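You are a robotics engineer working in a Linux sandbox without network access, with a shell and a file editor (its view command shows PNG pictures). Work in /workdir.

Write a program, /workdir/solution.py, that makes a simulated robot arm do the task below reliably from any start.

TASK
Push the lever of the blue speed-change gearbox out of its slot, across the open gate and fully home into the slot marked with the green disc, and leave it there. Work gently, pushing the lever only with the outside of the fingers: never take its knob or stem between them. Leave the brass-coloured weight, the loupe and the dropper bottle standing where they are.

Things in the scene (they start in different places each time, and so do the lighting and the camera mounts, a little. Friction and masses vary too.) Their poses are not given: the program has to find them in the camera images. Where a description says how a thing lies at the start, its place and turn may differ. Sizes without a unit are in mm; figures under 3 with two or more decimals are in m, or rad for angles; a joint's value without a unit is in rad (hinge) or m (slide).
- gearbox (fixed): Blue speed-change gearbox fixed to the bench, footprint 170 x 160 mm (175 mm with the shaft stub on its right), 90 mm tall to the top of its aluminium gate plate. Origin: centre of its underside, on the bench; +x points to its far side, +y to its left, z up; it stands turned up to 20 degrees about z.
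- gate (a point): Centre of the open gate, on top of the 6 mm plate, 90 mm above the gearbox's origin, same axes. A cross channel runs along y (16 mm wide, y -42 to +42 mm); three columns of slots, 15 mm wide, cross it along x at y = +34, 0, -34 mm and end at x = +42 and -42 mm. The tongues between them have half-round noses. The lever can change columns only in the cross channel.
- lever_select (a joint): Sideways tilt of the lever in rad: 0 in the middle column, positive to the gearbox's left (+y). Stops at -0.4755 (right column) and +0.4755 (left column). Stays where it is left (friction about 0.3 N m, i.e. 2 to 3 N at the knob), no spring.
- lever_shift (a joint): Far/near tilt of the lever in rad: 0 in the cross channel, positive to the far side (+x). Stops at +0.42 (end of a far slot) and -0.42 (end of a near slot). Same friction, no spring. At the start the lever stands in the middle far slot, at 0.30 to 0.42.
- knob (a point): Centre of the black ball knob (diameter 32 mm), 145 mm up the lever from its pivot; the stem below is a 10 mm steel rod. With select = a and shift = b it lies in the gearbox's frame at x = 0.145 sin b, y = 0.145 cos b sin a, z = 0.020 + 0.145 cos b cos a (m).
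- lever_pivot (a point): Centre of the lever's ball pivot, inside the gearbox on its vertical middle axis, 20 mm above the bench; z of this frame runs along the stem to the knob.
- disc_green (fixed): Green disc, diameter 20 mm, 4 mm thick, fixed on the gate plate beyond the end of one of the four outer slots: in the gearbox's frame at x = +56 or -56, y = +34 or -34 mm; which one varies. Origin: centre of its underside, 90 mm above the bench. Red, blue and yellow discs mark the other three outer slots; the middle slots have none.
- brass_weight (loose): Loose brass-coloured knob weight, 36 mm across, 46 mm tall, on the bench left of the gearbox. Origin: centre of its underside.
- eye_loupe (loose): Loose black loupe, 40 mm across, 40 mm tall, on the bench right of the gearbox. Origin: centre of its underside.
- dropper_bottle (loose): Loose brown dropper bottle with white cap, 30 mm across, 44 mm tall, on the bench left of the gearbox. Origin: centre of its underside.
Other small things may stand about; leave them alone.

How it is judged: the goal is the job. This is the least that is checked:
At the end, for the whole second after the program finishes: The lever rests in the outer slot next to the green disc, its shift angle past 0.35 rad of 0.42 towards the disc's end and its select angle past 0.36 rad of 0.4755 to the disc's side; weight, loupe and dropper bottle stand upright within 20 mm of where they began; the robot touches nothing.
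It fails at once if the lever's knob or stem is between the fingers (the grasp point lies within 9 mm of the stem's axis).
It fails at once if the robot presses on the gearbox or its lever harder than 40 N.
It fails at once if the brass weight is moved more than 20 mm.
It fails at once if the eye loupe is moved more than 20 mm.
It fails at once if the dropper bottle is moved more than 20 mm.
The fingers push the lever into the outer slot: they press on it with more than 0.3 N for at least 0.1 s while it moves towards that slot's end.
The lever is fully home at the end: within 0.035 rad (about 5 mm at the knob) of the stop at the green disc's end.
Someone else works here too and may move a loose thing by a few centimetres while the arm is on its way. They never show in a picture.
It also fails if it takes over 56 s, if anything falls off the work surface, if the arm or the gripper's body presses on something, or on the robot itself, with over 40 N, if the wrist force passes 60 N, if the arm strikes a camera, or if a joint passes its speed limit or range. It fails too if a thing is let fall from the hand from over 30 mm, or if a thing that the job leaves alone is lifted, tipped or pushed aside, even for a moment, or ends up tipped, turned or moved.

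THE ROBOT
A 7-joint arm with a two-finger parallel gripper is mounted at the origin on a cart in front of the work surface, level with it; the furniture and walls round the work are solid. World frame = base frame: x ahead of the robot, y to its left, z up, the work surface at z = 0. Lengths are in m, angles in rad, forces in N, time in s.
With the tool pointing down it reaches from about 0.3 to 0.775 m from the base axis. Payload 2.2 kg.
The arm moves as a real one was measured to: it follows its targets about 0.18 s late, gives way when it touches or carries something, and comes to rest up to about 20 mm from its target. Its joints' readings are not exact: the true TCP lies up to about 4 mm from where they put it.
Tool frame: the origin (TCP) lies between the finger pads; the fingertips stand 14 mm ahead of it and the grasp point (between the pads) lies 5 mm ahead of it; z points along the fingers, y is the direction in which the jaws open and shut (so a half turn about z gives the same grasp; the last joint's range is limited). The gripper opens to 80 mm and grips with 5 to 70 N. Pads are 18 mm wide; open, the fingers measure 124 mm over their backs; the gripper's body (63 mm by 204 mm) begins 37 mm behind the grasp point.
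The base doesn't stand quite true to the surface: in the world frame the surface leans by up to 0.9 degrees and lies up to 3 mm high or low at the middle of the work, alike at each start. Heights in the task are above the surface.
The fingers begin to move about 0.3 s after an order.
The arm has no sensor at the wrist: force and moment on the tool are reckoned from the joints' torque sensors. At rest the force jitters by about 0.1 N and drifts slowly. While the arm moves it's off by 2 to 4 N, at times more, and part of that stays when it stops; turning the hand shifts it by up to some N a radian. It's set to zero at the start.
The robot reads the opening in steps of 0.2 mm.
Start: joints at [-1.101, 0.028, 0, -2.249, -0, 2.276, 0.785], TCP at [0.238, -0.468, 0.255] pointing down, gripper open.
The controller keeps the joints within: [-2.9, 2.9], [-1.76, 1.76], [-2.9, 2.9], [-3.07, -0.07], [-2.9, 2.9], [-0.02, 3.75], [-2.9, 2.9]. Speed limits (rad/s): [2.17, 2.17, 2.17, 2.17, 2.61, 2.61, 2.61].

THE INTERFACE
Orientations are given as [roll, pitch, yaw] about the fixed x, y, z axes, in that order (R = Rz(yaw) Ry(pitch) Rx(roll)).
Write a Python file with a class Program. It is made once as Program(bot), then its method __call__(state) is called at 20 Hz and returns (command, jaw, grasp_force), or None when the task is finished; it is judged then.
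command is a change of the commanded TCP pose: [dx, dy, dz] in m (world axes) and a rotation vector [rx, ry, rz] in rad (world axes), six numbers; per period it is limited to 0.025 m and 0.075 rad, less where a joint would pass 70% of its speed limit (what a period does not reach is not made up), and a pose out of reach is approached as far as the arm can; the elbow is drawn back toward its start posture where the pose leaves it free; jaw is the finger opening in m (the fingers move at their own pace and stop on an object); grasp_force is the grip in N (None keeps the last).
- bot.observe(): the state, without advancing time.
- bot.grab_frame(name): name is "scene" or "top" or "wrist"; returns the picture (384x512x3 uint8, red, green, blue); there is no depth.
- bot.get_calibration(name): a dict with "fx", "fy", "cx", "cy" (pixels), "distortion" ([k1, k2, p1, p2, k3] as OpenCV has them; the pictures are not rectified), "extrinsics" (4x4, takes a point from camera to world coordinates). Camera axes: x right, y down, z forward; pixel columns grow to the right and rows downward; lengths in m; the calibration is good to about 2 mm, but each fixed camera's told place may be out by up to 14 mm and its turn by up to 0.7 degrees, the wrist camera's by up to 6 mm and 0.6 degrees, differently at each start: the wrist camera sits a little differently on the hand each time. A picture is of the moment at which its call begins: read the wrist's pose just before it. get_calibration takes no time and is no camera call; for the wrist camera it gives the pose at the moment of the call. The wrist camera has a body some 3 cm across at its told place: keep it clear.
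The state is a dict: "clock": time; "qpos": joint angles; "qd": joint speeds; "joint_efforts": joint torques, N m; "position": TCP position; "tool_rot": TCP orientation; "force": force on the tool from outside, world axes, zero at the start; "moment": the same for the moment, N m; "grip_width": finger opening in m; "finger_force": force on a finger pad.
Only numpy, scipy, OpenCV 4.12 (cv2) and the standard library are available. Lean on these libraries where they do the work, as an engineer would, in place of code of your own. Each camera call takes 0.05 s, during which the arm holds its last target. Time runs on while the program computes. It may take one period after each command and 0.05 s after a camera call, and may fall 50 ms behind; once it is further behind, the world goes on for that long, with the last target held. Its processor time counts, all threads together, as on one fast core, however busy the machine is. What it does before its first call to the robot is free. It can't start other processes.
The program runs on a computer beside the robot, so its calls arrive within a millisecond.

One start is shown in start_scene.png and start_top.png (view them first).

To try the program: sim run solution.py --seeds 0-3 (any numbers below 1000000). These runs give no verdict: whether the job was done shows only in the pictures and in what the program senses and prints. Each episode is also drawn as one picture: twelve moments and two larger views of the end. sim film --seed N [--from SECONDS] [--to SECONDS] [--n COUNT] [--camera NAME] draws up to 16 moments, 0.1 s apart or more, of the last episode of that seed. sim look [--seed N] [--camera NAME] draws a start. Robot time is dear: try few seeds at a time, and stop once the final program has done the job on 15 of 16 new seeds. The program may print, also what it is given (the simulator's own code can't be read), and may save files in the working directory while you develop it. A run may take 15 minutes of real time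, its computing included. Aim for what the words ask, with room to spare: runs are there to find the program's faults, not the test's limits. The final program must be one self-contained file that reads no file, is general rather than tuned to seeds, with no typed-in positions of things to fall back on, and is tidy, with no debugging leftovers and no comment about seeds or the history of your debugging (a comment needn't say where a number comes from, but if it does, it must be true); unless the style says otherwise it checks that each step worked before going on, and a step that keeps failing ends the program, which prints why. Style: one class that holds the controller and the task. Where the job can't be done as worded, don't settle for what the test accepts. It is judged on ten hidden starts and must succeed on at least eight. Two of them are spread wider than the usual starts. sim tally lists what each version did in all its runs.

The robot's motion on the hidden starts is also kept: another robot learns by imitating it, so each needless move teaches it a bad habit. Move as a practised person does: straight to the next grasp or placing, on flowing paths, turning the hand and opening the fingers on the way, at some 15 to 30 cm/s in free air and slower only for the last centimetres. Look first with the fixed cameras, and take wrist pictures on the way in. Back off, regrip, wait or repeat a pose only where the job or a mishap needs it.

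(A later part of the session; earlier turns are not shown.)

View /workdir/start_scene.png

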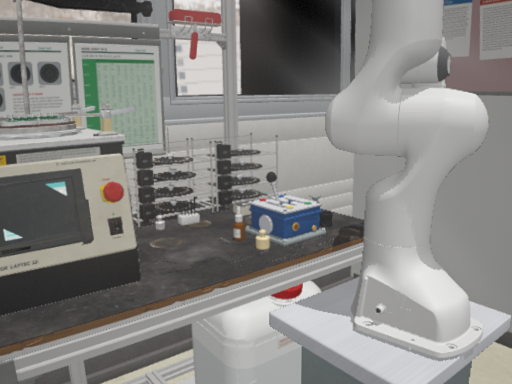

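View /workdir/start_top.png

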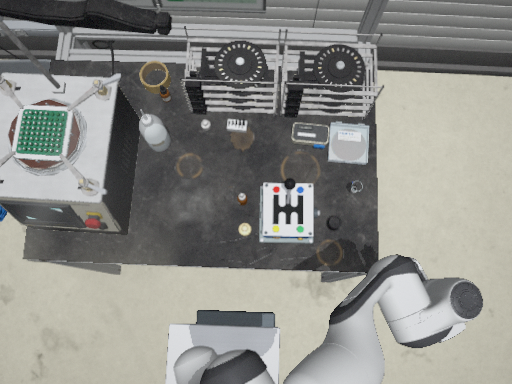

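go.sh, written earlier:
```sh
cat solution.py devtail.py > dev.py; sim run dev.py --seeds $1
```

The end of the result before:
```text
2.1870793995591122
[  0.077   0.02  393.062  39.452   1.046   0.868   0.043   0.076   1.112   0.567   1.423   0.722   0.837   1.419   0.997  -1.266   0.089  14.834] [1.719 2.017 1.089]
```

```bash
cd /workdir; python3 - <<'E'
s=open('solution.py').read()
def rep(a,b):
    global s
    assert s.count(a)==1,a
    s=s.replace(a,b)
def block(a,b,new):
    global s
    i=s.index(a);j=s.index(b,i);s=s[:i]+new+s[j:]
block('# Arm: modified','# Motion','''# Arm: modified Denavit-Hartenberg rows (a, d, alpha), and a fit of its compliance and friction
LINKS = [(0, 0.333, 0), (0, 0, -90), (0, 0.316, 90), (0.0825, 0, 90),
         (-0.0825, 0.384, -90), (0, 0, 90), (0.088, 0, 90)]
JOINT_STIFFNESS = np.diag([40.0, 30.0, 50.0, 25.0, 35.0, 25.0, 10.0])
TOOL_STIFFNESS = np.diag([400.0, 400.0, 400.0, 15.0, 15.0, 15.0])
JOINT_FRICTION = np.array([0.2, 1.1, 0.5, 1.3, 0.6, 0.7, 0.4])
LAG = 0.18
ERROR_GAIN, TRIM_GAIN, MAX_TRIM = 0.0, 2.0, 0.02
SLIDE = 0.005
LEVER_FORCE = 2.5

''')
rep('''        lead = jacobian @ (FRICTION_LAG * self.sliding)
''','''        stiffness = JOINT_STIFFNESS + jacobian.T @ TOOL_STIFFNESS @ jacobian
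        load = jacobian[:3].T @ Rotation.from_euler("xyz", self.box[3:]).apply(force)
        lead = jacobian @ np.linalg.solve(stiffness, JOINT_FRICTION * self.sliding + load)
''')
rep('advance / 0.005','advance / SLIDE')
rep('def servo(self, point, hand, guarded=True)','def servo(self, point, hand, force=(0.0, 0.0, 0.0), guarded=True)')
s=s.replace('self.hand, guarded)','self.hand, guarded=guarded)')
rep('yield self.servo(point_at(travel), self.hand)','yield self.servo(point_at(travel), self.hand, -self.side * LEVER_FORCE * self.ease(travel / GAP))')
block('        before, due, after','        self.trim = np.clip','''        error = [np.interp(clock - LAG, times, x) for x in track] - self.state["position"]
''')
rep(' + DAMPING * speed_error','')
open('solution.py','w').write(s)
f=open('fake.py').read()
i=f.index('    f=np.array');j=f.index('    class P(')
f=f[:i]+'''    x=np.load('x.npy');x[0]+=dd;x[7:14]*=fs;x[13]=.5;a=A.Arm(x,np.array([-1.101,.028,0,-2.249,0,2.276,.785]));tp,tR,_=fk(a.q);tR=Rot.from_matrix(tR)
    W=dict(t=0,F=np.zeros(3),br=np.zeros(3),last=None);lev=np.array([b0,0]);B=Rot.from_euler('xyz',box[3:]).as_matrix();rec=[]
    def obs():
        p,R,J=A.kin(a.q);return dict(clock=W['t'],qpos=a.q.copy(),qd=a.qd,position=p,tool_rot=Rot.from_matrix(R).as_euler('xyz'),force=W['F'].copy())
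    def ext(p,R):
        sb,sa=np.sin(lev);cb,ca=np.cos(lev);r=B@[.145*sb,.145*cb*sa,.145*cb*ca];k=r+box[:3]+[0,0,.02]
        kl=R.T@(k-p);v=kl-np.clip(kl,[-.0085,-.0143,-.05],[.0085,.0143,.013]);n=np.linalg.norm(v)
        if n>.016: W['F']=np.zeros(3);W['br']*=0;W['last']=None;return W['F']
        u=R@v/n;N=(.016-n)*4000;c=r-.016*u;G=np.cross([B@[0,ca,-sa],-B[:,0]],c)
        if W['last'] is not None:
            d=p-W['last'][0]-(lev-W['last'][1])@G;b=W['br']+d*2000;b-=u*(u@b);W['br']=b*min(1,mu*N/(np.linalg.norm(b)+1e-9))
        W['last']=p,lev.copy();Fk=u*N+W['br'];tq=G@Fk
        lev[:]=np.clip(lev+np.sign(tq)*np.maximum(abs(tq)-lf,0)*.008,-S.STOPS,S.STOPS);W['F']=-Fk;W['h']=kl[2];return -Fk
    def adv(): a.step(ext);W['t']+=.05
'''+f[j:]
f=f.replace('delay=5,fs=1.,b0=.35','dd=0,fs=1.,b0=.35,mu=.8,lf=.33').replace('import solution as S','import arm as A,solution as S')
i=f.index('        for _ in range(3):');j=f.index('        adv()\n    o=')
f=f[:i]+'        a.aim(tp,tR.as_matrix())\n'+f[j:]
f=f.replace('R=Rot.from_euler(\'xyz\',st[\'tool_rot\']);ext=max((st[\'position\']+R.apply([a,b,-.032]))[0] for a in','R=Rot.from_euler(\'xyz\',st[\'tool_rot\']);ex=max((st[\'position\']+R.apply([c,b,-.032]))[0] for c in').replace("['F']),ext,","['F']),ex,")
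f=f[:f.index("if __name__")]+'''
CASES=[((np.array([.49,-.07,0,0,0,-.34]),1),{}),((np.array([.61,-.1,0,0,0,.3]),2),dict(b0=.41,lf=.4)),((np.array([.44,.05,0,0,0,.1]),3),dict(b0=.3,lf=.24,fs=.8))]
def job(g):
    S.print=lambda *a:None
    for k,v in g.items(): setattr(S,k,v)
    return [run(*a,**k) for a,k in CASES]
def scan(gs):
    from multiprocessing import Pool
    with Pool(4,maxtasksperchild=1) as P:
        for g,r in zip(gs,P.map(job,gs,1)):
            print(g)
            for x in r: print('   ',*x)
'''
open('fake.py','w').write(f)
E
OMP_NUM_THREADS=1 python3 -c "
from fake import *
scan([{},dict(LAG=.2),dict(LAG=.22),dict(LAG=.2,TRIM_GAIN=1),dict(LAG=.2,TRIM_GAIN=3),dict(LAG=.2,ERROR_GAIN=.3),dict(LAG=.2,ERROR_GAIN=-.2),dict(LAG=.2,SLIDE=.002),dict(LAG=.2,SLIDE=.01),dict(LAG=.2,ROUND_SPEED=.09)])"
```

```text
{}
    {'app': 9.6, 'round': 11.8, 'push': 10.2, 'out': 16.4} T 9.6 F 12.7 ext 0.693 Fround 11.3 [ -12.3    0.   -32.8 -475.5  420.  -475.5]
    {'app': 8.9, 'round': 12.0, 'push': 10.6, 'out': 15.5} T 9.8 F 10.4 ext 0.795 Fround 10.0 [ -12.5    0.   -35.8  475.5 -420.   474.4]
    {'app': 10.0, 'round': 7.2, 'push': 9.8, 'out': 18.1} T 10.2 F 9.6 ext 0.649 Fround 9.2 [ -11.9    0.   -32.5 -475.5 -420.  -441.6]
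{'LAG': 0.2}
    {'app': 7.1, 'round': 10.2, 'push': 7.8, 'out': 13.6} T 9.7 F 11.8 ext 0.692 Fround 7.9 [ -13.2    0.   -28.3 -475.5  420.  -475.5]
    {'app': 7.0, 'round': 11.0, 'push': 7.8, 'out': 13.9} T 9.9 F 9.2 ext 0.793 Fround 9.2 [ -16.7    0.   -34.2  475.5 -420.   475.1]
    {'app': 7.5, 'round': 5.0, 'push': 7.3, 'out': 15.4} T 10.3 F 9.2 ext 0.647 Fround 7.1 [ -13.4    0.   -29.2 -475.5 -420.  -449.2]
{'LAG': 0.22}
    {'app': 6.2, 'round': 7.3, 'push': 5.4, 'out': 10.9} T 10.3 F 10.5 ext 0.689 Fround 7.5 [ -12.8    0.   -23.3 -475.5  420.  -475.5]
    {'app': 5.1, 'round': 9.4, 'push': 5.9, 'out': 11.6} T 10.0 F 9.2 ext 0.789 Fround 9.2 [ -18.4    0.   -30.3  475.5 -420.   475.3]
    {'app': 5.6, 'round': 4.1, 'push': 4.9, 'out': 12.4} T 10.9 F 8.3 ext 0.645 Fround 5.8 [ -12.4    0.   -23.7 -475.5 -420.  -456.2]
{'LAG': 0.2, 'TRIM_GAIN': 1}
    {'app': 7.7, 'round': 9.0, 'push': 7.6, 'out': 12.3} T 10.3 F 10.2 ext 0.691 Fround 7.3 [  -4.     0.   -15.1 -475.5  420.  -475.5]
    {'app': 6.7, 'round': 10.0, 'push': 8.3, 'out': 12.9} T 10.5 F 8.4 ext 0.792 Fround 8.4 [ -14.4    0.   -23.3  475.5 -420.   475.5]
    {'app': 7.8, 'round': 4.9, 'push': 7.0, 'out': 11.1} T 10.9 F 8.6 ext 0.646 Fround 6.7 [  -1.7    0.   -14.6 -475.5 -420.  -464.1]
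{'LAG': 0.2, 'TRIM_GAIN': 3}
    {'app': 7.0, 'round': 10.2, 'push': 7.4, 'out': 12.8} T 9.6 F 11.9 ext 0.691 Fround 7.6 [  -7.6    0.   -27.9 -475.5  420.  -475.5]
    {'app': 6.9, 'round': 11.4, 'push': 9.0, 'out': 13.2} T 9.9 F 9.8 ext 0.793 Fround 9.3 [ -15.8    0.   -32.4  475.5 -420.   475.1]
    {'app': 7.7, 'round': 5.3, 'push': 7.2, 'out': 17.4} T 10.4 F 8.6 ext 0.646 Fround 7.4 [  -6.4    0.   -20.2 -475.5 -420.  -441.2]
{'LAG': 0.2, 'ERROR_GAIN': 0.3}
    {'app': 6.3, 'round': 8.2, 'push': 7.0, 'out': 12.1} T 9.7 F 10.8 ext 0.691 Fround 8.0 [ -12.3    0.   -25.2 -475.5  420.  -475.5]
    {'app': 6.1, 'round': 9.4, 'push': 7.1, 'out': 13.0} T 9.9 F 9.2 ext 0.791 Fround 8.4 [ -13.1    0.   -28.5  475.5 -420.   473.1]
    {'app': 6.4, 'round': 4.8, 'push': 6.8, 'out': 13.8} T 10.3 F 9.0 ext 0.647 Fround 7.3 [ -14.4    0.   -28.3 -475.5 -420.  -459.4]
{'LAG': 0.2, 'ERROR_GAIN': -0.2}
    {'app': 8.3, 'round': 10.4, 'push': 9.7, 'out': 17.1} T 9.7 F 13.4 ext 0.693 Fround 8.3 [ -17.2    0.   -33.3 -475.5  420.  -475.5]
    {'app': 7.0, 'round': 12.3, 'push': 9.8, 'out': 14.0} T 9.9 F 11.2 ext 0.793 Fround 11.2 [ -21.2    0.   -39.7  475.5 -420.   473.9]
    {'app': 9.2, 'round': 5.0, 'push': 7.9, 'out': 17.5} T 10.3 F 9.6 ext 0.648 Fround 6.9 [ -15.9    0.   -30.2 -475.5 -420.  -439.8]
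{'LAG': 0.2, 'SLIDE': 0.002}
    {'app': 7.2, 'round': 9.4, 'push': 7.6, 'out': 13.8} T 9.7 F 11.9 ext 0.692 Fround 8.8 [ -13.2    0.   -27.9 -475.5  420.  -475.5]
    {'app': 7.2, 'round': 11.0, 'push': 8.0, 'out': 14.1} T 9.9 F 9.4 ext 0.793 Fround 9.4 [ -18.3    0.   -34.9  475.5 -420.   475.3]
    {'app': 7.4, 'round': 5.3, 'push': 7.0, 'out': 15.0} T 10.3 F 9.3 ext 0.647 Fround 7.3 [ -13.3    0.   -29.  -475.5 -420.  -451.1]
{'LAG': 0.2, 'SLIDE': 0.01}
    {'app': 7.5, 'round': 11.4, 'push': 7.8, 'out': 13.6} T 9.7 F 11.8 ext 0.692 Fround 7.6 [ -13.1    0.   -28.2 -475.5  420.  -475.5]
    {'app': 7.1, 'round': 11.3, 'push': 8.0, 'out': 13.4} T 9.9 F 9.3 ext 0.793 Fround 9.3 [ -14.9    0.   -33.   475.5 -420.   475.4]
    {'app': 7.7, 'round': 5.4, 'push': 7.7, 'out': 15.7} T 10.3 F 9.1 ext 0.647 Fround 7.1 [ -13.8    0.   -29.4 -475.5 -420.  -446.6]
{'LAG': 0.2, 'ROUND_SPEED': 0.09}
    {'app': 7.1, 'round': 8.5, 'push': 7.8, 'out': 13.6} T 10.0 F 11.7 ext 0.692 Fround 7.9 [ -13.2    0.   -28.3 -475.5  420.  -475.5]
    {'app': 7.1, 'round': 9.4, 'push': 7.1, 'out': 15.0} T 10.2 F 8.9 ext 0.793 Fround 8.9 [ -17.7    0.   -34.1  475.5 -420.   475.5]
    {'app': 7.5, 'round': 4.2, 'push': 6.5, 'out': 15.3} T 11.1 F 9.3 ext 0.647 Fround 7.0 [  -1.3    0.   -20.2 -475.5 -420.  -456.6]
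```

```bash
cd /workdir; OMP_NUM_THREADS=1 python3 -c "
from fake import *
scan([dict(LAG=l,ERROR_GAIN=e,TRIM_GAIN=t) for l in(.235,.25) for e,t in((0,1.5),(.3,1.5),(.3,2.5),(.5,2))])
S.LAG=.24;S.ERROR_GAIN=.3
print(run(*CASES[1][0],True,**CASES[1][1]))" | awk 'NR<33||(NR>80&&NR%2==0)'
```

```text
{'LAG': 0.235, 'ERROR_GAIN': 0, 'TRIM_GAIN': 1.5}
    {'app': 5.7, 'round': 6.7, 'push': 4.7, 'out': 8.3} T 9.9 F 9.2 ext 0.687 Fround 6.9 [ -10.2    0.   -18.2 -475.5  420.  -475.5]
    {'app': 5.4, 'round': 9.2, 'push': 5.4, 'out': 11.3} T 10.6 F 8.4 ext 0.786 Fround 8.4 [  -4.4    0.   -13.9  475.5 -420.   475.5]
    {'app': 5.4, 'round': 3.1, 'push': 4.1, 'out': 8.4} T 10.6 F 7.4 ext 0.642 Fround 5.9 [  -5.6    0.   -16.  -475.5 -420.  -464.3]
{'LAG': 0.235, 'ERROR_GAIN': 0.3, 'TRIM_GAIN': 1.5}
    {'app': 4.8, 'round': 5.3, 'push': 4.0, 'out': 6.6} T 9.8 F 7.8 ext 0.686 Fround 6.6 [  -5.9    0.   -15.7 -475.5  420.  -475.5]
    {'app': 4.7, 'round': 7.4, 'push': 4.5, 'out': 11.6} T 10.7 F 8.4 ext 0.786 Fround 7.7 [  -8.9    0.   -18.3  475.5 -420.   475.5]
    {'app': 4.6, 'round': 2.8, 'push': 3.8, 'out': 7.0} T 11.1 F 7.3 ext 0.642 Fround 5.7 [  -9.6    0.   -17.  -475.5 -420.  -469.5]
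{'LAG': 0.235, 'ERROR_GAIN': 0.3, 'TRIM_GAIN': 2.5}
    {'app': 4.8, 'round': 5.3, 'push': 3.7, 'out': 7.0} T 9.9 F 8.9 ext 0.687 Fround 5.9 [ -11.8    0.   -21.5 -475.5  420.  -475.5]
    {'app': 4.5, 'round': 7.7, 'push': 4.3, 'out': 14.0} T 10.5 F 8.9 ext 0.786 Fround 7.8 [   0.     0.   -13.   475.5 -420.   475.5]
    {'app': 4.6, 'round': 3.0, 'push': 4.0, 'out': 9.9} T 10.6 F 7.7 ext 0.643 Fround 6.0 [ -11.4    0.   -21.7 -475.5 -420.  -462.9]
{'LAG': 0.235, 'ERROR_GAIN': 0.5, 'TRIM_GAIN': 2}
    {'app': 4.2, 'round': 4.7, 'push': 3.5, 'out': 6.6} T 9.9 F 8.4 ext 0.687 Fround 6.6 [  -9.8    0.   -17.7 -475.5  420.  -475.5]
    {'app': 4.2, 'round': 6.9, 'push': 4.1, 'out': 11.2} T 10.6 F 9.0 ext 0.786 Fround 7.3 [   1.3    0.   -10.5  475.5 -420.   475.2]
    {'app': 4.3, 'round': 2.8, 'push': 3.9, 'out': 8.0} T 10.6 F 7.6 ext 0.643 Fround 6.3 [ -13.4    0.   -20.8 -475.5 -420.  -465.4]
{'LAG': 0.25, 'ERROR_GAIN': 0, 'TRIM_GAIN': 1.5}
    {'app': 7.0, 'round': 6.5, 'push': 4.5, 'out': 6.4} T 10.5 F 7.9 ext 0.685 Fround 5.9 [  -8.8    0.   -14.1 -475.5  420.  -475.5]
    {'app': 7.1, 'round': 8.9, 'push': 5.0, 'out': 9.9} T 10.7 F 7.9 ext 0.784 Fround 7.7 [   1.7    0.   -10.   475.5 -420.   475.5]
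    {'app': 6.7, 'round': 3.8, 'push': 4.7, 'out': 4.3} T 10.8 F 6.5 ext 0.640 Fround 5.1 [  -2.6    0.8   -7.9 -475.5 -420.  -469. ]
{'LAG': 0.25, 'ERROR_GAIN': 0.3, 'TRIM_GAIN': 1.5}
    {'app': 5.8, 'round': 5.4, 'push': 3.9, 'out': 5.3} T 10.0 F 7.6 ext 0.685 Fround 7.6 [  -7.5    0.   -13.5 -475.5  420.  -475.5]
    {'app': 5.8, 'round': 7.4, 'push': 4.4, 'out': 10.0} T 10.7 F 8.5 ext 0.784 Fround 6.8 [  -2.     0.    -9.4  475.5 -420.   475.5]
    {'app': 5.7, 'round': 3.2, 'push': 4.3, 'out': 5.3} T 11.2 F 6.8 ext 0.640 Fround 5.4 [  -5.     0.   -12.8 -475.5 -420.  -471.5]
{'LAG': 0.25, 'ERROR_GAIN': 0.3, 'TRIM_GAIN': 2.5}
    {'app': 5.1, 'round': 6.0, 'push': 3.4, 'out': 5.3} T 10.0 F 7.8 ext 0.686 Fround 7.2 [ -12.3    0.   -18.1 -475.5  420.  -475.5]
    {'app': 5.5, 'round': 7.8, 'push': 4.0, 'out': 12.2} T 10.6 F 8.9 ext 0.785 Fround 7.8 [  -2.6    0.   -11.3  475.5 -420.   475.5]
    {'app': 5.8, 'round': 3.5, 'push': 4.0, 'out': 7.5} T 10.7 F 7.2 ext 0.642 Fround 4.5 [ -11.3    0.   -17.9 -475.5 -420.  -467.1]
{'LAG': 0.25, 'ERROR_GAIN': 0.5, 'TRIM_GAIN': 2}
    {'app': 5.1, 'round': 5.0, 'push': 3.3, 'out': 4.9} T 10.5 F 7.7 ext 0.685 Fround 5.7 [ -10.3    0.   -14.7 -475.5  420.  -475.5]
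    {'app': 5.2, 'round': 7.1, 'push': 3.9, 'out': 9.9} T 10.6 F 8.6 ext 0.785 Fround 6.7 [  -2.4    0.    -9.3  475.5 -420.   475.5]
    {'app': 5.5, 'round': 3.2, 'push': 4.1, 'out': 6.2} T 10.6 F 7.1 ext 0.641 Fround 4.6 [  -8.7    0.   -16.5 -475.5 -420.  -469.9]
2.70 app [ 56.6 -57.4 220.4] [ 2.6  5.2 -2.1] [410.   0.] [0. 0. 0.] [ 1.1  4.1 -3.6]
2.80 app [ 70.8 -45.7 212.3] [-1.9 -0.4  1.2] [410.   0.] [0. 0. 0.] [-3.7  6.2 -4.9]
2.90 app [ 79.6 -36.9 203.9] [-0.7  1.1 -1.2] [410.   0.] [0. 0. 0.] [-0.9  3.3 -2.6]
3.00 app [ 85.9 -26.9 193.5] [-2.2 -3.1  0. ] [410.   0.] [0. 0. 0.] [-0.4  4.8 -3.5]
3.10 app [ 90.8 -17.2 184.1] [-0.4 -2.  -1.6] [410.   0.] [0. 0. 0.] [-1.2  2.1 -1.4]
3.20 push [ 93.4  -9.6 176.9] [ 1.2 -1.3 -2.4] [410.   0.] [0. 0. 0.] [-1.1 -0.4 -3.7]
3.30 push [ 93.8  -4.3 172.4] [ 1.9 -1.4 -2.1] [410.   0.] [0. 0. 0.] [-4.4 -0.8  1.2]
3.40 push [ 92.3  -2.3 169.5] [ 1.  -2.  -2.3] [410.   0.] [0. 0. 0.] [-4.6 -1.4  1.4]
3.50 push [ 88.6  -1.9 167.2] [ 0.5 -1.8 -0.1] [410.   0.] [0. 0. 0.] [-3.4 -0.8  1.5]
3.60 push [ 82.2  -2.9 167.5] [ 0.  -3.  -0.3] [401.   0.] [4.7 2.5 1.2] [-3.3 -0.5  1.5]
3.70 push [ 77.4  -2.6 171.1] [ 1.6 -2.2  0.1] [367.   0.] [ 3.7  1.4 -1. ] [-3.8 -1.   1.2]
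3.80 push [ 71.3  -2.  174.3] [ 2.3 -1.4  0.3] [327.2   0. ] [ 4.2  0.6 -1. ] [-3.8 -1.   1. ]
3.90 push [ 64.4  -2.  177.1] [ 2.4 -1.3  0.6] [280.5   0. ] [ 4.5  0.6 -1.1] [-3.7 -0.9  0.8]
4.05 push [ 53.2  -2.  180.7] [ 2.  -1.5  0.8] [204.5   0. ] [ 4.6  0.7 -0.7] [-3.6 -0.9  0.5]
4.15 push [ 46.3  -1.8 182.6] [ 2.3 -1.2  0.8] [158.1   0. ] [ 4.6  0.3 -0.6] [-2.4 -0.6  0.2]
4.30 push [ 35.2  -1.9 184.8] [ 1.9 -1.4  1.1] [84.1  0. ] [ 4.6  0.4 -0.4] [-1.3 -0.2 -0. ]
4.40 push [ 29.3  -1.7 185.7] [ 0.9 -1.5  1.3] [44.3  0. ] [ 4.3 -0.  -0.3] [-0.6 -0.1 -0.2]
4.50 push [ 24.6  -1.6 186.2] [-0.1 -1.7  1.3] [12.2  0. ] [ 4.  -0.4 -0.1] [ 0.1  0.2 -0.1]
4.65 round [ 20.6  -1.5 186.4] [-1.5 -2.   1.4] [-15.9   0. ] [ 3.5 -0.8  0.3] [ 9.5 -1.5 -2.3]
4.75 round [ 20.3  -1.2 186.5] [-1.7 -1.7  1.5] [-19.6   0. ] [ 2.2 -0.8  0.3] [ 3.5 -2.8 -0.9]
4.85 round [ 21.6  -0.9 185.8] [-1.9 -0.7  0.9] [-19.6   0. ] [0. 0. 0.] [ 1.4 -6.4 -1.8]
4.95 round [ 24.2  -2.2 183.8] [-4.5  1.4 -0.7] [-19.6   0. ] [0. 0. 0.] [-1.1 -6.5 -1.8]
5.05 round [ 25.   -8.7 181. ] [-7.4  3.7 -1.2] [-19.6   0. ] [0. 0. 0.] [-2.7 -4.6 -1.3]
5.15 round [ 21.8 -19.9 179.3] [-7.   4.9  1.1] [-19.6   0. ] [0. 0. 0.] [-6.  -1.1  1.2]
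5.25 round [ 16.5 -31.3 178.4] [-3.7  3.2  4. ] [-19.6   0. ] [0. 0. 0.] [-6.2  1.9 -1.4]
5.35 push [  9.3 -37.4 176.1] [-1.   1.   4.6] [-19.6   0. ] [0. 0. 0.] [-0.4  2.4 -0.8]
5.45 push [  3.7 -37.9 172.8] [ 1.3 -1.1  2.6] [-19.6   0. ] [0. 0. 0.] [-0.9  3.1 -0.3]
5.55 push [  1.6 -34.8 169.4] [ 2.5 -1.2 -0.6] [-19.6   0. ] [0. 0. 0.] [-1.6  6.1  0.3]
5.65 push [  1.1 -29.2 166.7] [ 1.9 -0.6 -3.3] [-19.6   0. ] [0. 0. 0.] [-1.1  3.4  0.5]
5.75 push [  1.6 -21.5 165.5] [ 1.8  1.4 -4.5] [-19.6  11.9] [ 1.  -4.8  0.6] [-1.2  3.   0.2]
5.85 push [  1.5 -16.2 166.6] [ 2.1 -0.1 -3.1] [-19.6  49.6] [ 0.9 -4.1 -0.5] [-1.3  3.6 -0.5]
5.95 push [  0.9 -11.2 167.3] [ 2.1 -2.2 -1.8] [-19.6  83.9] [ 2.2 -3.8 -1.7] [-1.3  3.8 -0.7]
6.05 push [  0.9  -5.1 166.8] [ 2.4 -3.  -1.4] [-19.6 125. ] [ 2.3 -4.2 -0.6] [-1.3  3.6 -0.8]
6.15 push [  1.1   1.8 166.1] [ 2.5 -3.  -0.7] [-19.6 172.8] [ 2.1 -4.6  0.2] [-1.3  3.4 -1.1]
6.25 push [  1.    9.1 165.5] [ 2.3 -2.5  0.3] [-19.6 224.2] [ 2.3 -4.7  0.1] [-1.2  3.3 -1.4]
6.35 push [  0.8  16.5 164.4] [ 2.  -1.9  1. ] [-19.6 276.8] [ 2.5 -4.6  0.3] [-1.1  2.9 -1.5]
6.45 push [  0.8  23.8 162.6] [ 1.7 -1.3  1.5] [-19.6 329.3] [ 2.6 -4.5  1. ] [-0.7  1.8 -1.1]
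6.55 push [  0.8  30.6 160.6] [ 1.6 -0.9  2.1] [-19.6 379.9] [ 2.5 -4.3  1.5] [-0.5  1.2 -0.9]
6.65 push [  0.7  36.3 158.8] [ 1.4 -0.3  2.5] [-19.6 423.9] [ 2.5 -3.8  1.6] [-0.3  0.6 -0.7]
6.75 push [  0.6  40.7 157.1] [0.9 0.8 2.4] [-19.6 458.1] [ 2.6 -3.2  1.7] [-0.1 -0.1 -0.3]
6.85 round [  0.5  43.6 155.9] [0.6 1.5 2.2] [-19.6 475.5] [ 3.4 -5.2  2.3] [ 5.4 -6.7 -0.8]
6.95 round [  0.4  42.9 156. ] [ 1.  -0.4  2.9] [-19.6 475.5] [ 3.  -3.   2.3] [ 3.2 -1.8 -1.7]
7.05 round [ -0.2  41.9 155.5] [ 0.7 -1.4  2.5] [-19.6 475.5] [0. 0. 0.] [ 5.6  1.1 -0.1]
7.15 round [  0.4  41.5 153.2] [-1.6  0.8  0.2] [-19.6 475.5] [0. 0. 0.] [6.2 3.7 0.5]
7.25 round [  6.1  40.3 151.6] [-3.7  3.5 -1.5] [-19.6 475.5] [0. 0. 0.] [4.  4.7 0.5]
7.35 round [ 17.   40.5 151.4] [-5.2  3.3 -1.8] [-19.6 475.5] [0. 0. 0.] [1.2 4.9 0.3]
7.45 round [ 29.3  44.5 151.6] [-4.4  1.4 -1.9] [-19.6 475.5] [0. 0. 0.] [-7.4  3.7  3.3]
7.55 round [ 38.   52.2 151. ] [-3.2  0.9 -2.7] [-19.6 475.5] [0. 0. 0.] [-2.   1.   0.4]
7.70 push [ 41.5  64.5 151.2] [-0.2  1.9 -2.7] [-19.6 475.5] [0. 0. 0.] [-2.9 -1.5  0.2]
7.80 push [ 40.4  68.2 151.8] [ 2.3  2.7 -2.1] [-19.6 475.5] [0. 0. 0.] [-4.1 -2.  -0.1]
7.90 push [ 35.5  67.7 152.6] [ 1.8  2.5 -1.6] [-19.6 475.5] [0. 0. 0.] [-4.  -1.4 -0.3]
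8.00 push [ 27.8  65.2 152.9] [ 0.2 -0.6 -1.3] [-19.6 475.5] [0. 0. 0.] [-3.  -0.5 -0.2]
8.10 push [ 21.4  63.9 153.3] [ 0.5 -1.8 -0.6] [-53.4 475.5] [ 3.4  3.9 -0.2] [-3.5 -1.1 -0.6]
8.20 push [ 16.2  65.3 153.3] [ 1.7  0.3 -0.1] [-89.1 475.5] [4.1 1.3 0.1] [-3.5 -1.7 -0.7]
8.30 push [ 10.4  65.2 153.2] [2.8 1.  0.6] [-128.6  475.5] [4.4 1.5 0.4] [-3.5 -1.5 -1. ]
8.45 push [  0.2  64.4 152.2] [2.8 1.1 1.4] [-199.4  475.5] [4.2 2.7 1.4] [-6.6 -3.3 -2.4]
8.55 push [ -6.5  64.1 151.4] [2.7 1.6 2.2] [-247.2  475.5] [4.  2.6 1.6] [-2.6 -1.5 -1.3]
8.70 push [-17.   63.  149.2] [2.1 1.8 2.9] [-322.9  475.5] [3.8 3.  2.7] [-1.2 -0.7 -0.8]
8.85 push [-25.9  61.8 146.9] [0.6 1.5 3.2] [-389.4  475.5] [3.2 2.7 2.7] [-0.9 -0.9 -1.2]
8.95 push [-30.2  61.  145.3] [-0.8  0.9  2.7] [-420.   475.5] [3.7 2.7 2.7] [ 0.3  0.  -0.2]
9.05 push [-30.5  60.7 145. ] [0.4 1.2 3.1] [-420.   475.5] [4.9 3.9 3.4] [-0.3 -0.3 -0.4]
9.15 push [-30.4  61.1 145. ] [0.9 1.9 3.3] [-420.   475.5] [4.7 2.9 3.3] [-0.1 -0.2 -0.3]
9.25 push [-30.6  61.  145. ] [0.7 1.7 3.3] [-420.   475.5] [5.3 3.4 3.4] [-0.1 -0.1 -0.3]
9.35 push [-30.6  60.9 145. ] [0.7 1.6 3.3] [-420.   475.5] [5.4 3.6 3.5] [-0.1 -0.2 -0.3]
9.50 out [-30.7  60.9 144.9] [0.6 1.6 3.2] [-420.   475.5] [5.6 3.7 3.7] [ 8.8  0.2 -2.2]
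9.60 out [-30.4  61.  145. ] [0.8 1.7 3.2] [-420.   475.5] [4.6 3.2 3.5] [3.5 1.6 2.1]
9.70 out [-29.2  60.9 144.6] [0.6 1.5 2.8] [-420.   475.5] [0.7 0.5 0.6] [-1.   0.8 11.8]
9.80 out [-28.3  59.5 142.4] [-3.6 -1.2 -1. ] [-420.   475.5] [0. 0. 0.] [1.6 0.3 7.3]
9.90 out [-25.9  57.8 145.7] [-7.2 -4.1 -5.6] [-420.   475.5] [0. 0. 0.] [1.2 0.6 6.7]
10.00 out [-21.4  55.9 154.9] [-5.2 -5.4 -9.8] [-420.   475.5] [0. 0. 0.] [0.  0.6 5.7]
10.10 out [-17.   55.2 168. ] [-1.6 -5.  -9.1] [-420.   475.5] [0. 0. 0.] [-0.4  0.3  3.6]
10.20 out [-14.3  56.  181.8] [ 0.6 -3.6 -5.2] [-420.   475.5] [0. 0. 0.] [-0.4  0.1  1.6]
10.30 out [-13.7  57.2 193.3] [ 0.7 -2.2 -1.2] [-420.   475.5] [0. 0. 0.] [-0.1  0.  -0.4]
10.40 out [-13.8  58.2 200.9] [ 0.4 -1.3  1.4] [-420.   475.5] [0. 0. 0.] [-0.   0.  -0.4]
10.50 out [-13.7  58.5 203.8] [ 0.4 -1.   2.1] [-420.   475.5] [0. 0. 0.] [-0.1  0.1 -0.3]
({'app': 4.8, 'round': 7.6, 'push': 4.1, 'out': 11.5}, 'T 10.6 F 8.5 ext 0.786 Fround 6.9', array([  -9.5,    0. ,  -19.6,  475.5, -420. ,  475.5]))
```

```bash
cd /workdir; python3 - <<'E'
s=open('solution.py').read()
def rep(a,b):
    global s
    assert s.count(a)==1,a
    s=s.replace(a,b)
def block(a,b,new):
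    global s
    i=s.index(a);j=s.index(b,i);s=s[:i]+new+s[j:]
block('LAG = 0.18','# Motion','''SLIDE = 0.004  # joint travel over which the allowance for friction builds up
LAG = 0.245  # from a command to the arm being there
ERROR_GAIN, TRIM_GAIN, MAX_TRIM = 0.3, 2.0, 0.02

''')
rep('''PUSH_FORCE_LIMIT, BUMP_FORCE_LIMIT = 14.0, 28.0''','''COAST = 0.001  # how far the fingers carry on after a push is ended
LEVER_FORCE, PUSH_FORCE_LIMIT, BUMP_FORCE_LIMIT = 2.5, 16.0, 28.0''')
rep('OVERTRAVEL if goal else 0.0','OVERTRAVEL if goal else -COAST')
rep('0.26, 0.14, 0.07, 0.04','0.26, 0.13, 0.07, 0.04')
rep('''        self.steps = self.task()''','''        self.aloft = False  # whether the hand has risen above the knob
        self.steps = self.task()''')
rep('''            if self.side is not None:
''','''            if self.side is not None and not self.aloft:
''')
block('            if side @ self.side < 0.5 or tries','    def approach','''            if self.aloft:
                yield from self.come_down(side)
            elif side @ self.side < 0.5 or tries[name] > 1:
                yield from self.go_round(side)
                yield from self.check_lever()
                if self.aloft or self.next_push() != push:
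                    continue
            yield from self.push(axis, direction, goal)
            yield from self.check_lever()
            if self.next_push() is None and not self.aloft:
                yield from self.withdraw()
                yield from self.check_lever()

    def knob_in_view(self):
        """The fingers hide the knob from the wrist camera while they are on its right."""
        return self.aloft or self.side[1] > -0.5

    def check_lever(self):
        """Read the lever where it can be seen; if the knob is missing, look for it from above."""
        if not self.knob_in_view() or self.read_lever() or self.read_lever():
            return
        if not self.aloft:
            yield from self.withdraw()
        yield from self.travel(self.curve(self.point, LOOKOUT), FREE_SPEED, 0.0)
        if not (self.read_lever() or self.read_lever()):
            raise RuntimeError("the wrist camera cannot find the knob")

''')
block('        turn = Slerp([0, 1], Rotation.concatenate([self.hand, self.hand_rotation()]))','    def push(','''        yield from self.travel(path, ROUND_SPEED, TOUCH_SPEED)
        self.side = side

    def come_down(self, side):
        """Return from above to the given side of the knob."""
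        end = self.beside_knob(self.lever, side, GAP)
        over = end + 0.025 * side
        path = self.curve(self.point, [*over[:2], LOOKOUT[2]], over, end)
        yield from self.travel(path, ROUND_SPEED, TOUCH_SPEED)
        self.side, self.aloft = side, False

''')
rep('''        in_view = self.side[1] > -0.5  # the fingers hide the knob from its right side
''','')
rep('if in_view and 0.4 < reached / stroke < 0.9 and clock > last_look + 0.2','if self.knob_in_view() and 0.4 < reached / stroke < 0.85 and clock > last_look + 0.25')
rep('''        if not (in_view and self.read_lever()):
            self.lever''','''        self.lever''')
block('        for _, point in self.sweep(path, FREE_SPEED, 0.0, 0.0):','    # -----','''        for _, point in self.sweep(path, FREE_SPEED, 0.0):
            yield self.servo(point, self.hand, guarded=guarded)
        self.aloft = True

''')
rep('''    def sweep(self, path, top_speed, speed, end_speed, acceleration=0.45):''','''    def travel(self, path, top_speed, end_speed):
        """Follow a path, bringing the hand upright on the way."""
        turn = Slerp([0, 1], Rotation.concatenate([self.hand, self.hand_rotation()]))
        for done, point in self.sweep(path, top_speed, end_speed):
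            yield self.servo(point, turn(self.ease(done)))

    def sweep(self, path, top_speed, end_speed, acceleration=0.45):''')
rep('gone, clock = 0.0, self','gone, speed, clock = 0.0, 0.0, self')
rep('FREE_SPEED, 0.0, TOUCH_SPEED','FREE_SPEED, TOUCH_SPEED')
rep('GAP = 0.008','LOOKOUT = np.array([0.018, 0.012, 0.27])  # in the gearbox\'s frame; the whole gate shows from here\nGAP = 0.008')
open('solution.py','w').write(s)
E
OMP_NUM_THREADS=1 python3 -c "
from fake import *
scan([{}])" && sh go.sh 0; python3 show.py l $(ls -t d/r_* | head -1)
```

View /workdir/v.png

```text
{}
    {'app': 5.1, 'round': 5.3, 'push': 3.6, 'out': 7.6} T 10.2 F 9.5 ext 0.685 Fround 5.1 [   6.6    0.   -10.7 -475.5  420.  -475.5]
    {'app': 4.9, 'round': 7.5, 'push': 3.9, 'out': 8.9} T 10.0 F 7.7 ext 0.785 Fround 7.7 [   6.3    0.   -10.6  475.5 -420.   475.5]
    {'app': 4.9, 'round': 3.2, 'push': 4.0, 'out': 7.2} T 11.0 F 7.2 ext 0.641 Fround 5.3 [   7.     0.    -7.4 -475.5 -420.  -473.7]
seed 0: ran (11.45 s)
  peaks (forces smoothed over 0.04 s; joint_speed as a share of its limit): {'wrist_N': 6.99, 'joint_speed': 0.46}
  printed:
    push 0 -1.0 t 2.80-4.20 [0.42 0.  ] -> [0.01 0.  ] dF max 3.4
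    push 1 -1.0 t 5.10-7.05 [0.006 0.013] -> [ 0.006 -0.476] dF max 5.6
    push 0 1.0 t 7.90-9.20 [ 0.023 -0.484] -> [ 0.42  -0.476] dF max 6.8
    The lever is home: shift 0.431, select -0.486 rad.
    d/r_489_-71.pkl
    rough [ 0.496 -0.068  0.     0.     0.    -0.314] box [ 0.4894 -0.0714 -0.0017 -0.0073 -0.0016 -0.3382] mount [ 0.0033 -0.0033  0.002 ] ('red', 'green', 'yellow', 'blue') cpu [0.031, 0.031, 0.038]
seed 0 drawn, picture: /workdir/pics/film_6_0.png
1 run
0.10 approach ref [-122.7 -458.3  253.2] pos [-123.  -459.4  253.1] err [-0.7 -0.9 -0.1] trim [-0. -0. -0.] F [ 0.  -0.1  0. ]
0.20 approach ref [-120.8 -453.   253.5] pos [-123.  -459.4  253.1] err [-0.7 -0.9 -0.1] trim [ 0. -0.  0.] F [-0.1 -0.2 -0. ]
0.30 approach ref [-117.5 -443.4  254. ] pos [-123.3 -458.7  252.2] err [-1.3 -0.8 -1. ] trim [ 0.1 -0.   0.1] F [-0.5 -1.6  0.6]
0.40 approach ref [-112.6 -429.7  254.6] pos [-122.5 -455.4  250.3] err [-3.4 -3.2 -3.3] trim [ 0.1 -0.2  0.6] F [-1.2 -2.5  0.8]
0.50 approach ref [-106.1 -411.7  255.3] pos [-119.  -448.   249.1] err [-4.5 -6.  -5. ] trim [ 0.1 -0.3  1.5] F [-1.8 -2.8 -1.2]
0.60 approach ref [ -97.9 -389.6  256.1] pos [-113.3 -435.7  249.4] err [-4.7 -8.4 -5.4] trim [-0.1 -0.3  2.5] F [-1.5 -2.3 -2.2]
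0.70 approach ref [ -88.5 -365.3  256.6] pos [-105.8 -418.8  251.2] err [ -4.6 -10.4  -4.3] trim [-0.8 -0.3  3.3] F [-1.8 -1.6 -1.6]
0.80 approach ref [ -78.8 -341.2  256.8] pos [ -97.1 -397.7  253.6] err [ -5.  -12.   -2.5] trim [-1.8 -0.4  3.8] F [-1.1 -0.  -1. ]
0.90 approach ref [ -68.8 -317.2  256.7] pos [ -88.4 -373.8  255.7] err [ -5.8 -12.1  -0.9] trim [-2.8 -0.6  4. ] F [-0.1 -0.6 -0.7]
1.00 approach ref [ -58.4 -293.4  256.1] pos [ -80.1 -348.8  257. ] err [ -6.9 -10.8   0.3] trim [-3.6 -1.   4. ] F [ 0.7 -0.4 -1.1]
1.10 approach ref [ -47.6 -269.7  255.2] pos [ -71.8 -324.2  257.5] err [-8.5 -9.6  0.9] trim [-4.2 -1.5  3.8] F [ 0.3 -1.2 -0.8]
1.20 approach ref [ -36.5 -246.3  253.8] pos [ -63.2 -300.5  257.1] err [-10.3  -9.1   1.1] trim [-4.5 -2.2  3.7] F [ 1.3 -0.3 -1. ]
1.30 approach ref [ -24.9 -223.1  251.8] pos [ -53.9 -277.4  256.1] err [-11.9  -9.1   1.1] trim [-4.5 -2.9  3.6] F [ 0.4 -2.1  0.8]
1.40 approach ref [ -12.8 -200.2  249.2] pos [ -44.6 -254.6  255.4] err [-13.9  -9.    2. ] trim [-4.2 -3.5  3.5] F [ 1.3 -0.1 -1.5]
1.50 approach ref [  -0.4 -177.7  245.8] pos [ -35.4 -231.8  253.5] err [-16.4  -8.6   2.2] trim [-3.4 -4.2  3.3] F [ 1.3 -0.3 -1.1]
1.65 approach ref [  19.1 -144.6  239.1] pos [ -16.1 -198.5  250. ] err [-15.8  -9.7   3.1] trim [-2.2 -4.8  3. ] F [ 5.  -0.6 -1.7]
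1.75 approach ref [  32.6 -123.1  233.3] pos [  -4.4 -180.2  246.7] err [-11.3  -7.2   2.3] trim [-1.3 -4.7  2.8] F [ 2.8 -1.3 -2.4]
1.90 approach ref [ 53.3 -92.1 222. ] pos [  21.2 -142.2  242.6] err [-18.9 -15.8   5. ] trim [-1.  -4.6  2.8] F [ 4.2 -2.7 -1.2]
2.00 approach ref [ 65.6 -74.1 213.5] pos [  32.4 -121.1  236.7] err [-12.7  -8.9   3.7] trim [ 0.4 -3.6  2.6] F [ 3.7 -1.2 -2.1]
2.15 approach ref [ 81.  -50.9 199.3] pos [ 51.1 -92.6 225.7] err [-17.3 -10.8   8.5] trim [ 1.  -3.6  2.5] F [ 3.5 -1.7 -2.4]
2.25 approach ref [ 88.4 -38.2 189.9] pos [ 61.9 -74.6 216.4] err [-10.9  -4.6   5.3] trim [ 2.3 -3.3  2.1] F [ 1.8 -2.6 -0.8]
2.40 approach ref [ 95.4 -21.8 176.3] pos [ 78.5 -51.5 200.6] err [-11.5  -6.4   7.5] trim [ 2.5 -4.   2.4] F [ 3.4 -2.8 -2.1]
2.50 approach ref [ 97.4 -13.3 168.8] pos [ 86.3 -39.  189.8] err [-6.1 -3.   2.8] trim [ 3.2 -4.   2.4] F [ 3.9 -3.7 -2. ]
2.60 approach ref [ 97.8  -6.4 162.8] pos [ 92.5 -29.  179.6] err [-6.6 -7.3  4.7] trim [ 3.2 -4.4  3.2] F [ 4.8 -3.9 -0.8]
2.70 approach ref [ 97.6  -1.3 158.5] pos [ 96.6 -19.  169.9] err [-3.5 -6.4  2.2] trim [ 3.5 -4.   3.6] F [ 4.6 -4.  -1.3]
2.80 push ref [ 95.2  -0.  154. ] pos [ 98.3 -10.8 162.3] err [-1.5 -5.3  0.4] trim [ 3.5 -3.6  4.2] F [ 4.4 -4.2 -1.1]
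2.90 push ref [ 89.9  -0.  154. ] pos [ 98.7  -4.6 157.3] err [-0.3 -3.9 -0.8] trim [ 3.5 -3.4  4.8] F [ 4.5 -4.2 -0.8]
3.00 push ref [ 84.1  -0.  156.9] pos [ 97.3  -1.2 154.2] err [ 2.5 -2.1  0.2] trim [ 3.5 -3.1  5.3] F [ 5.8 -3.7 -0.6]
3.10 push ref [ 77.6  -0.  160.1] pos [ 93.6  -0.6 152.9] err [ 4.3 -2.2 -1.6] trim [ 3.3 -2.9  5.5] F [ 7.6 -3.2 -1.5]
3.20 push ref [ 70.9  -0.  163. ] pos [ 87.5  -1.8 154. ] err [ 3.8 -3.3 -3.6] trim [ 3.3 -2.6  5.8] F [ 7.2 -3.9 -2.3]
3.30 push ref [ 64.1  -0.  165.6] pos [ 80.5  -2.9 157.1] err [ 3.  -4.2 -3.6] trim [ 3.4 -2.1  6.1] F [ 6.4 -3.6 -1.8]
3.40 push ref [ 57.3  -0.  167.8] pos [ 73.6  -3.  161.3] err [ 2.8 -4.2 -2.2] trim [ 3.7 -1.5  6.3] F [ 6.7 -4.7 -2.5]
3.50 push ref [ 50.4  -0.  169.7] pos [ 68.1  -2.5 165.4] err [ 4.1 -4.1 -0.7] trim [ 3.8 -1.   6.1] F [ 6.  -4.  -1.9]
3.65 push ref [ 40.3  -0.  171.9] pos [ 59.9  -4.5 171.4] err [ 5.3 -4.4 -0.1] trim [ 3.5 -0.1  5.8] F [ 6.4 -4.6 -2.6]
3.75 push ref [ 35.7  -0.  172.7] pos [ 53.9  -4.3 173.1] err [ 6.3 -5.   0.4] trim [3.2 0.5 5.6] F [ 6.8 -5.2 -2.1]
3.90 push ref [ 31.8  -0.  173.2] pos [ 44.6  -4.  176.3] err [ 5.2 -5.6  2.2] trim [2.5 1.7 4.9] F [ 6.8 -6.4 -0.4]
4.00 push ref [ 30.9  -0.  173.3] pos [ 38.8  -3.9 177.5] err [ 2.9 -5.   3.3] trim [2.2 2.5 4.3] F [ 5.7 -5.6  0.3]
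4.10 push ref [ 30.9  -0.  173.3] pos [ 34.4  -3.5 177.8] err [ 1.1 -4.   3.7] trim [2.2 3.3 3.6] F [ 6.1 -5.   0.7]
4.25 round ref [ 31.9   0.5 173.3] pos [ 30.9  -1.7 176.4] err [-1.2 -1.6  3.3] trim [2.5 3.9 2.6] F [ 7.1 -4.9  1.4]
4.35 round ref [ 36.1   4.2 173.2] pos [ 30.2  -0.9 175.7] err [-1.7 -0.6  2.7] trim [2.8 4.  2.1] F [ 6.4 -5.2  0.1]
4.45 round ref [ 38.7  13.7 172.8] pos [ 31.1  -0.6 175.6] err [-2.3 -1.1  2.5] trim [3.1 4.1 1.5] F [ 4.1 -3.7 -0.9]
4.55 round ref [ 34.3  25.8 172. ] pos [ 33.5   3.1 174.1] err [-4.3 -1.4  1. ] trim [3.1 4.  1.2] F [ 3.2 -4.1 -0.2]
4.65 round ref [ 25.8  35.6 171.1] pos [ 35.7  12.  171.7] err [-3.8 -3.3 -0.9] trim [3.4 3.4 1.3] F [ 4.  -5.  -0.7]
4.75 round ref [ 16.   40.9 170.5] pos [ 32.5  23.6 169.6] err [-1.7 -4.  -2.3] trim [4.  2.5 1.8] F [ 4.  -4.6 -1. ]
4.85 round ref [  7.3  40.9 170.1] pos [ 27.8  35.1 168.1] err [ 3.1 -2.9 -2.9] trim [4.3 1.6 2.4] F [ 4.6 -4.2 -1.2]
4.95 round ref [  2.   37.3 169.9] pos [ 20.8  42.6 167.1] err [ 6.8 -0.8 -3.3] trim [4.1 0.9 3.1] F [ 4.9 -2.8 -2.2]
5.10 push ref [  0.9  32.1 170. ] pos [ 10.2  42.1 166.7] err [ 7.1  2.1 -2.5] trim [3.3 0.4 4. ] F [ 4.6 -2.7 -1.4]
5.20 push ref [  0.9  26.8 170. ] pos [  5.   37.4 168.2] err [ 3.6  1.4 -1. ] trim [2.8 0.4 4.3] F [ 3.8 -3.3 -0.8]
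5.30 push ref [  0.9  20.6 169.9] pos [  2.2  31.9 169.7] err [1.1 1.  0.3] trim [2.7 0.6 4.2] F [ 4.7 -2.4 -1. ]
5.40 push ref [  0.9  13.6 169.6] pos [  0.8  25.6 170.4] err [-0.3  0.4  0.8] trim [3.  1.1 4.1] F [ 4.5 -1.7 -1. ]
5.50 push ref [  0.9   6.6 168.9] pos [  0.9  19.8 170.9] err [0.1 0.8 1.2] trim [3.3 1.8 3.9] F [ 5.1 -0.3  0. ]
5.60 push ref [  0.9  -0.3 167.9] pos [  1.2  14.2 171.2] err [0.9 1.9 1.8] trim [3.4 2.3 3.6] F [4.5 0.1 1. ]
5.70 push ref [  0.9  -7.2 166.5] pos [  1.3   8.4 171.1] err [1.4 2.9 2.6] trim [3.5 2.6 3.2] F [ 4.9 -0.8  0.5]
5.80 push ref [  0.9 -14.  164.8] pos [  1.3   2.1 170.5] err [1.6 3.5 3. ] trim [3.5 2.8 2.7] F [5.2 0.  0.9]
5.95 push ref [  0.9 -24.  161.7] pos [  2.   -8.3 167. ] err [1.6 3.7 3. ] trim [3.4 2.9 2.2] F [ 6.5 -0.9  0.5]
6.05 push ref [  0.9 -30.5 159.2] pos [  1.8 -14.6 165.4] err [1.6 4.2 3.3] trim [3.4 3.  1.8] F [ 6.  -0.1  0.6]
6.15 push ref [  0.9 -36.1 156.7] pos [  1.7 -20.7 163.8] err [1.8 4.5 3.6] trim [3.4 2.9 1.3] F [6.8 0.6 0. ]
6.30 push ref [  0.9 -41.1 154.3] pos [  1.3 -30.9 160.5] err [1.4 3.6 4.1] trim [3.3 2.8 0.5] F [ 7.5 -0.4 -0.7]
6.40 push ref [  0.9 -42.8 153.4] pos [  1.1 -36.1 158.1] err [0.9 2.7 3.4] trim [3.3 2.7 0. ] F [ 7.2 -0.5  0.7]
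6.50 push ref [  0.9 -43.5 153.1] pos [  0.6 -40.  154.9] err [0.2 1.6 1.3] trim [ 3.4  2.7 -0.2] F [ 6.  -0.8  1.4]
6.60 push ref [  0.9 -43.5 153.1] pos [  0.4 -42.1 152.1] err [-0.2  1.1 -1. ] trim [ 3.5  2.6 -0. ] F [6.2 0.2 2.7]
6.70 push ref [  0.9 -43.5 153.1] pos [  0.4 -42.1 151.3] err [-0.   1.5 -1.6] trim [3.5 2.4 0.3] F [5.8 1.  2.5]
6.80 push ref [  0.9 -43.5 153.1] pos [  0.4 -42.2 151.3] err [ 0.   1.4 -1.7] trim [3.5 2.1 0.6] F [5.6 1.1 2.5]
6.90 push ref [  0.9 -43.5 153.1] pos [  0.4 -42.2 151.3] err [ 0.   1.4 -1.7] trim [3.5 1.8 1. ] F [5.7 1.1 2.5]
7.00 push ref [  0.9 -43.5 153.1] pos [  0.4 -42.2 151.3] err [ 0.   1.4 -1.8] trim [3.5 1.6 1.3] F [5.7 1.3 2.3]
7.15 round ref [ -0.9 -40.6 153.1] pos [  0.3 -42.2 151.2] err [ 0.   1.4 -1.8] trim [3.5 1.1 1.8] F [5.7 1.5 2.4]
7.25 round ref [ -7.1 -35.9 153.1] pos [  0.2 -41.9 151.2] err [ 0.2  0.9 -1.8] trim [3.5 0.8 2.2] F [ 5.2 -1.7 -0.4]
7.35 round ref [-19.  -35.6 153.2] pos [ -0.8 -41.  150.7] err [ 0.6 -1.7 -2.3] trim [3.5 0.5 2.6] F [ 5.3 -3.3 -0.5]
7.45 round ref [-30.6 -41.3 153.3] pos [ -4.7 -38.3 150.2] err [ 3.4 -4.3 -2.8] trim [3.7 0.5 3.1] F [ 6.6 -4.8 -1.9]
7.55 round ref [-38.3 -50.2 153.4] pos [-12.6 -36.4 150. ] err [ 8.4 -2.9 -3.1] trim [3.8 0.7 3.8] F [ 7.7 -2.  -1.4]
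7.65 round ref [-40.2 -59.3 153.5] pos [-22.7 -39.2 150.5] err [10.5  0.3 -2.8] trim [3.4 1.1 4.3] F [ 7.9 -1.4 -1.9]
7.75 round ref [-37.  -65.5 153.5] pos [-32.2 -46.4 151.9] err [ 8.4  3.  -1.6] trim [2.8 1.4 4.7] F [ 7.2 -0.8 -2.4]
7.90 push ref [-32.7 -67.5 153.3] pos [-37.7 -59.4 154.5] err [2.1 3.8 1. ] trim [2.  1.7 4.5] F [ 6.3 -1.  -0.4]
8.00 push ref [-27.5 -67.5 153.3] pos [-36.  -65.7 154.7] err [-0.6  1.7  1.3] trim [1.7 1.8 4.3] F [ 5.4 -1.8 -0.9]
8.10 push ref [-21.2 -67.4 153.1] pos [-34.7 -68.3 154.5] err [-3.   0.1  1.2] trim [1.9 1.9 4. ] F [ 5.6 -0.9 -1. ]
8.20 push ref [-14.2 -67.1 152.5] pos [-31.1 -68.3 154.9] err [-4.7  0.7  1.7] trim [2.1 2.1 3.7] F [ 4.3 -1.7 -0.9]
8.30 push ref [ -7.3 -66.7 151.7] pos [-24.2 -67.9 155.8] err [-4.3  0.9  2.8] trim [2.2 2.2 3.2] F [ 1.  -2.8  0.9]
8.40 push ref [ -0.4 -66.1 150.6] pos [-17.5 -68.  156. ] err [-4.6  0.7  3.6] trim [2.2 2.3 2.6] F [ 0.2 -2.8  1.9]
8.50 push ref [  6.4 -65.3 149.1] pos [-10.4 -67.7 155.7] err [-4.6  0.5  4.2] trim [2.3 2.4 1.9] F [ 1.4 -2.7  2.1]
8.65 push ref [ 16.4 -63.9 146.5] pos [ -0.1 -66.9 153.8] err [-4.5  0.1  4.1] trim [2.3 2.7 0.9] F [ 1.1 -2.5  2.1]
8.75 push ref [ 22.6 -62.9 144.5] pos [  6.4 -66.5 151.6] err [-4.9 -0.2  3.5] trim [2.4 2.9 0.4] F [ 1.7 -1.8  1.7]
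8.85 push ref [ 26.6 -62.1 143. ] pos [ 13.3 -66.  149.5] err [-4.9 -0.7  3.4] trim [ 2.6  3.2 -0. ] F [ 1.7 -1.2  2.1]
9.00 push ref [ 30.  -61.4 141.7] pos [ 23.2 -65.  146.2] err [-3.  -1.8  2.6] trim [ 2.6  3.8 -0.6] F [ 1.5 -3.   2.6]
9.10 push ref [ 30.9 -61.2 141.3] pos [ 27.8 -64.4 143.7] err [-1.4 -2.3  1.3] trim [ 2.6  4.3 -0.8] F [ 0.7 -3.7  1.7]
9.25 out ref [ 29.8 -61.2 141.4] pos [ 31.4 -63.7 141.5] err [-0.  -2.5  0. ] trim [ 2.4  5.1 -0.7] F [-2.  -3.1  5.9]
9.35 out ref [ 24.3 -61.2 142.5] pos [ 31.  -63.8 141.6] err [-0.3 -2.5  0.2] trim [ 2.5  5.6 -0.7] F [-1.5 -3.6  6.2]
9.45 out ref [ 17.4 -61.2 149.6] pos [ 29.7 -63.8 141.7] err [ 0.1 -2.7  0.2] trim [ 2.6  6.1 -0.8] F [ 1.8 -4.4  3.2]
9.55 out ref [ 14.  -61.2 163. ] pos [ 24.5 -62.9 141.1] err [ 1.1 -2.2 -2.5] trim [ 3.2  6.3 -0.7] F [ 4.8 -4.9 -1. ]
9.65 out ref [ 13.1 -61.2 175.5] pos [ 19.3 -61.2 142.8] err [ 2.7 -0.9 -9.3] trim [ 3.5  6.3 -0.3] F [ 4.1 -5.5 -1.9]
9.75 out ref [ 12.9 -61.2 185.7] pos [ 16.6 -59.9 151. ] err [  3.1   0.2 -14.7] trim [3.3 6.1 0.7] F [ 4.1 -5.4 -3.1]
9.85 out ref [ 12.9 -61.2 193.5] pos [ 15.4 -59.9 164.5] err [  2.6   0.4 -13.2] trim [2.8 6.  1.9] F [ 5.3 -4.3 -1.1]
9.95 out ref [ 12.9 -61.2 198.8] pos [ 14.2 -60.3 179.4] err [ 1.5  0.4 -8. ] trim [2.5 5.9 2.5] F [ 4.4 -5.1 -0. ]
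10.05 out ref [ 12.9 -61.2 201.3] pos [ 12.9 -60.6 192. ] err [ 0.2  0.6 -2.7] trim [2.3 5.8 2.4] F [ 3.1 -3.5 -0.8]
```

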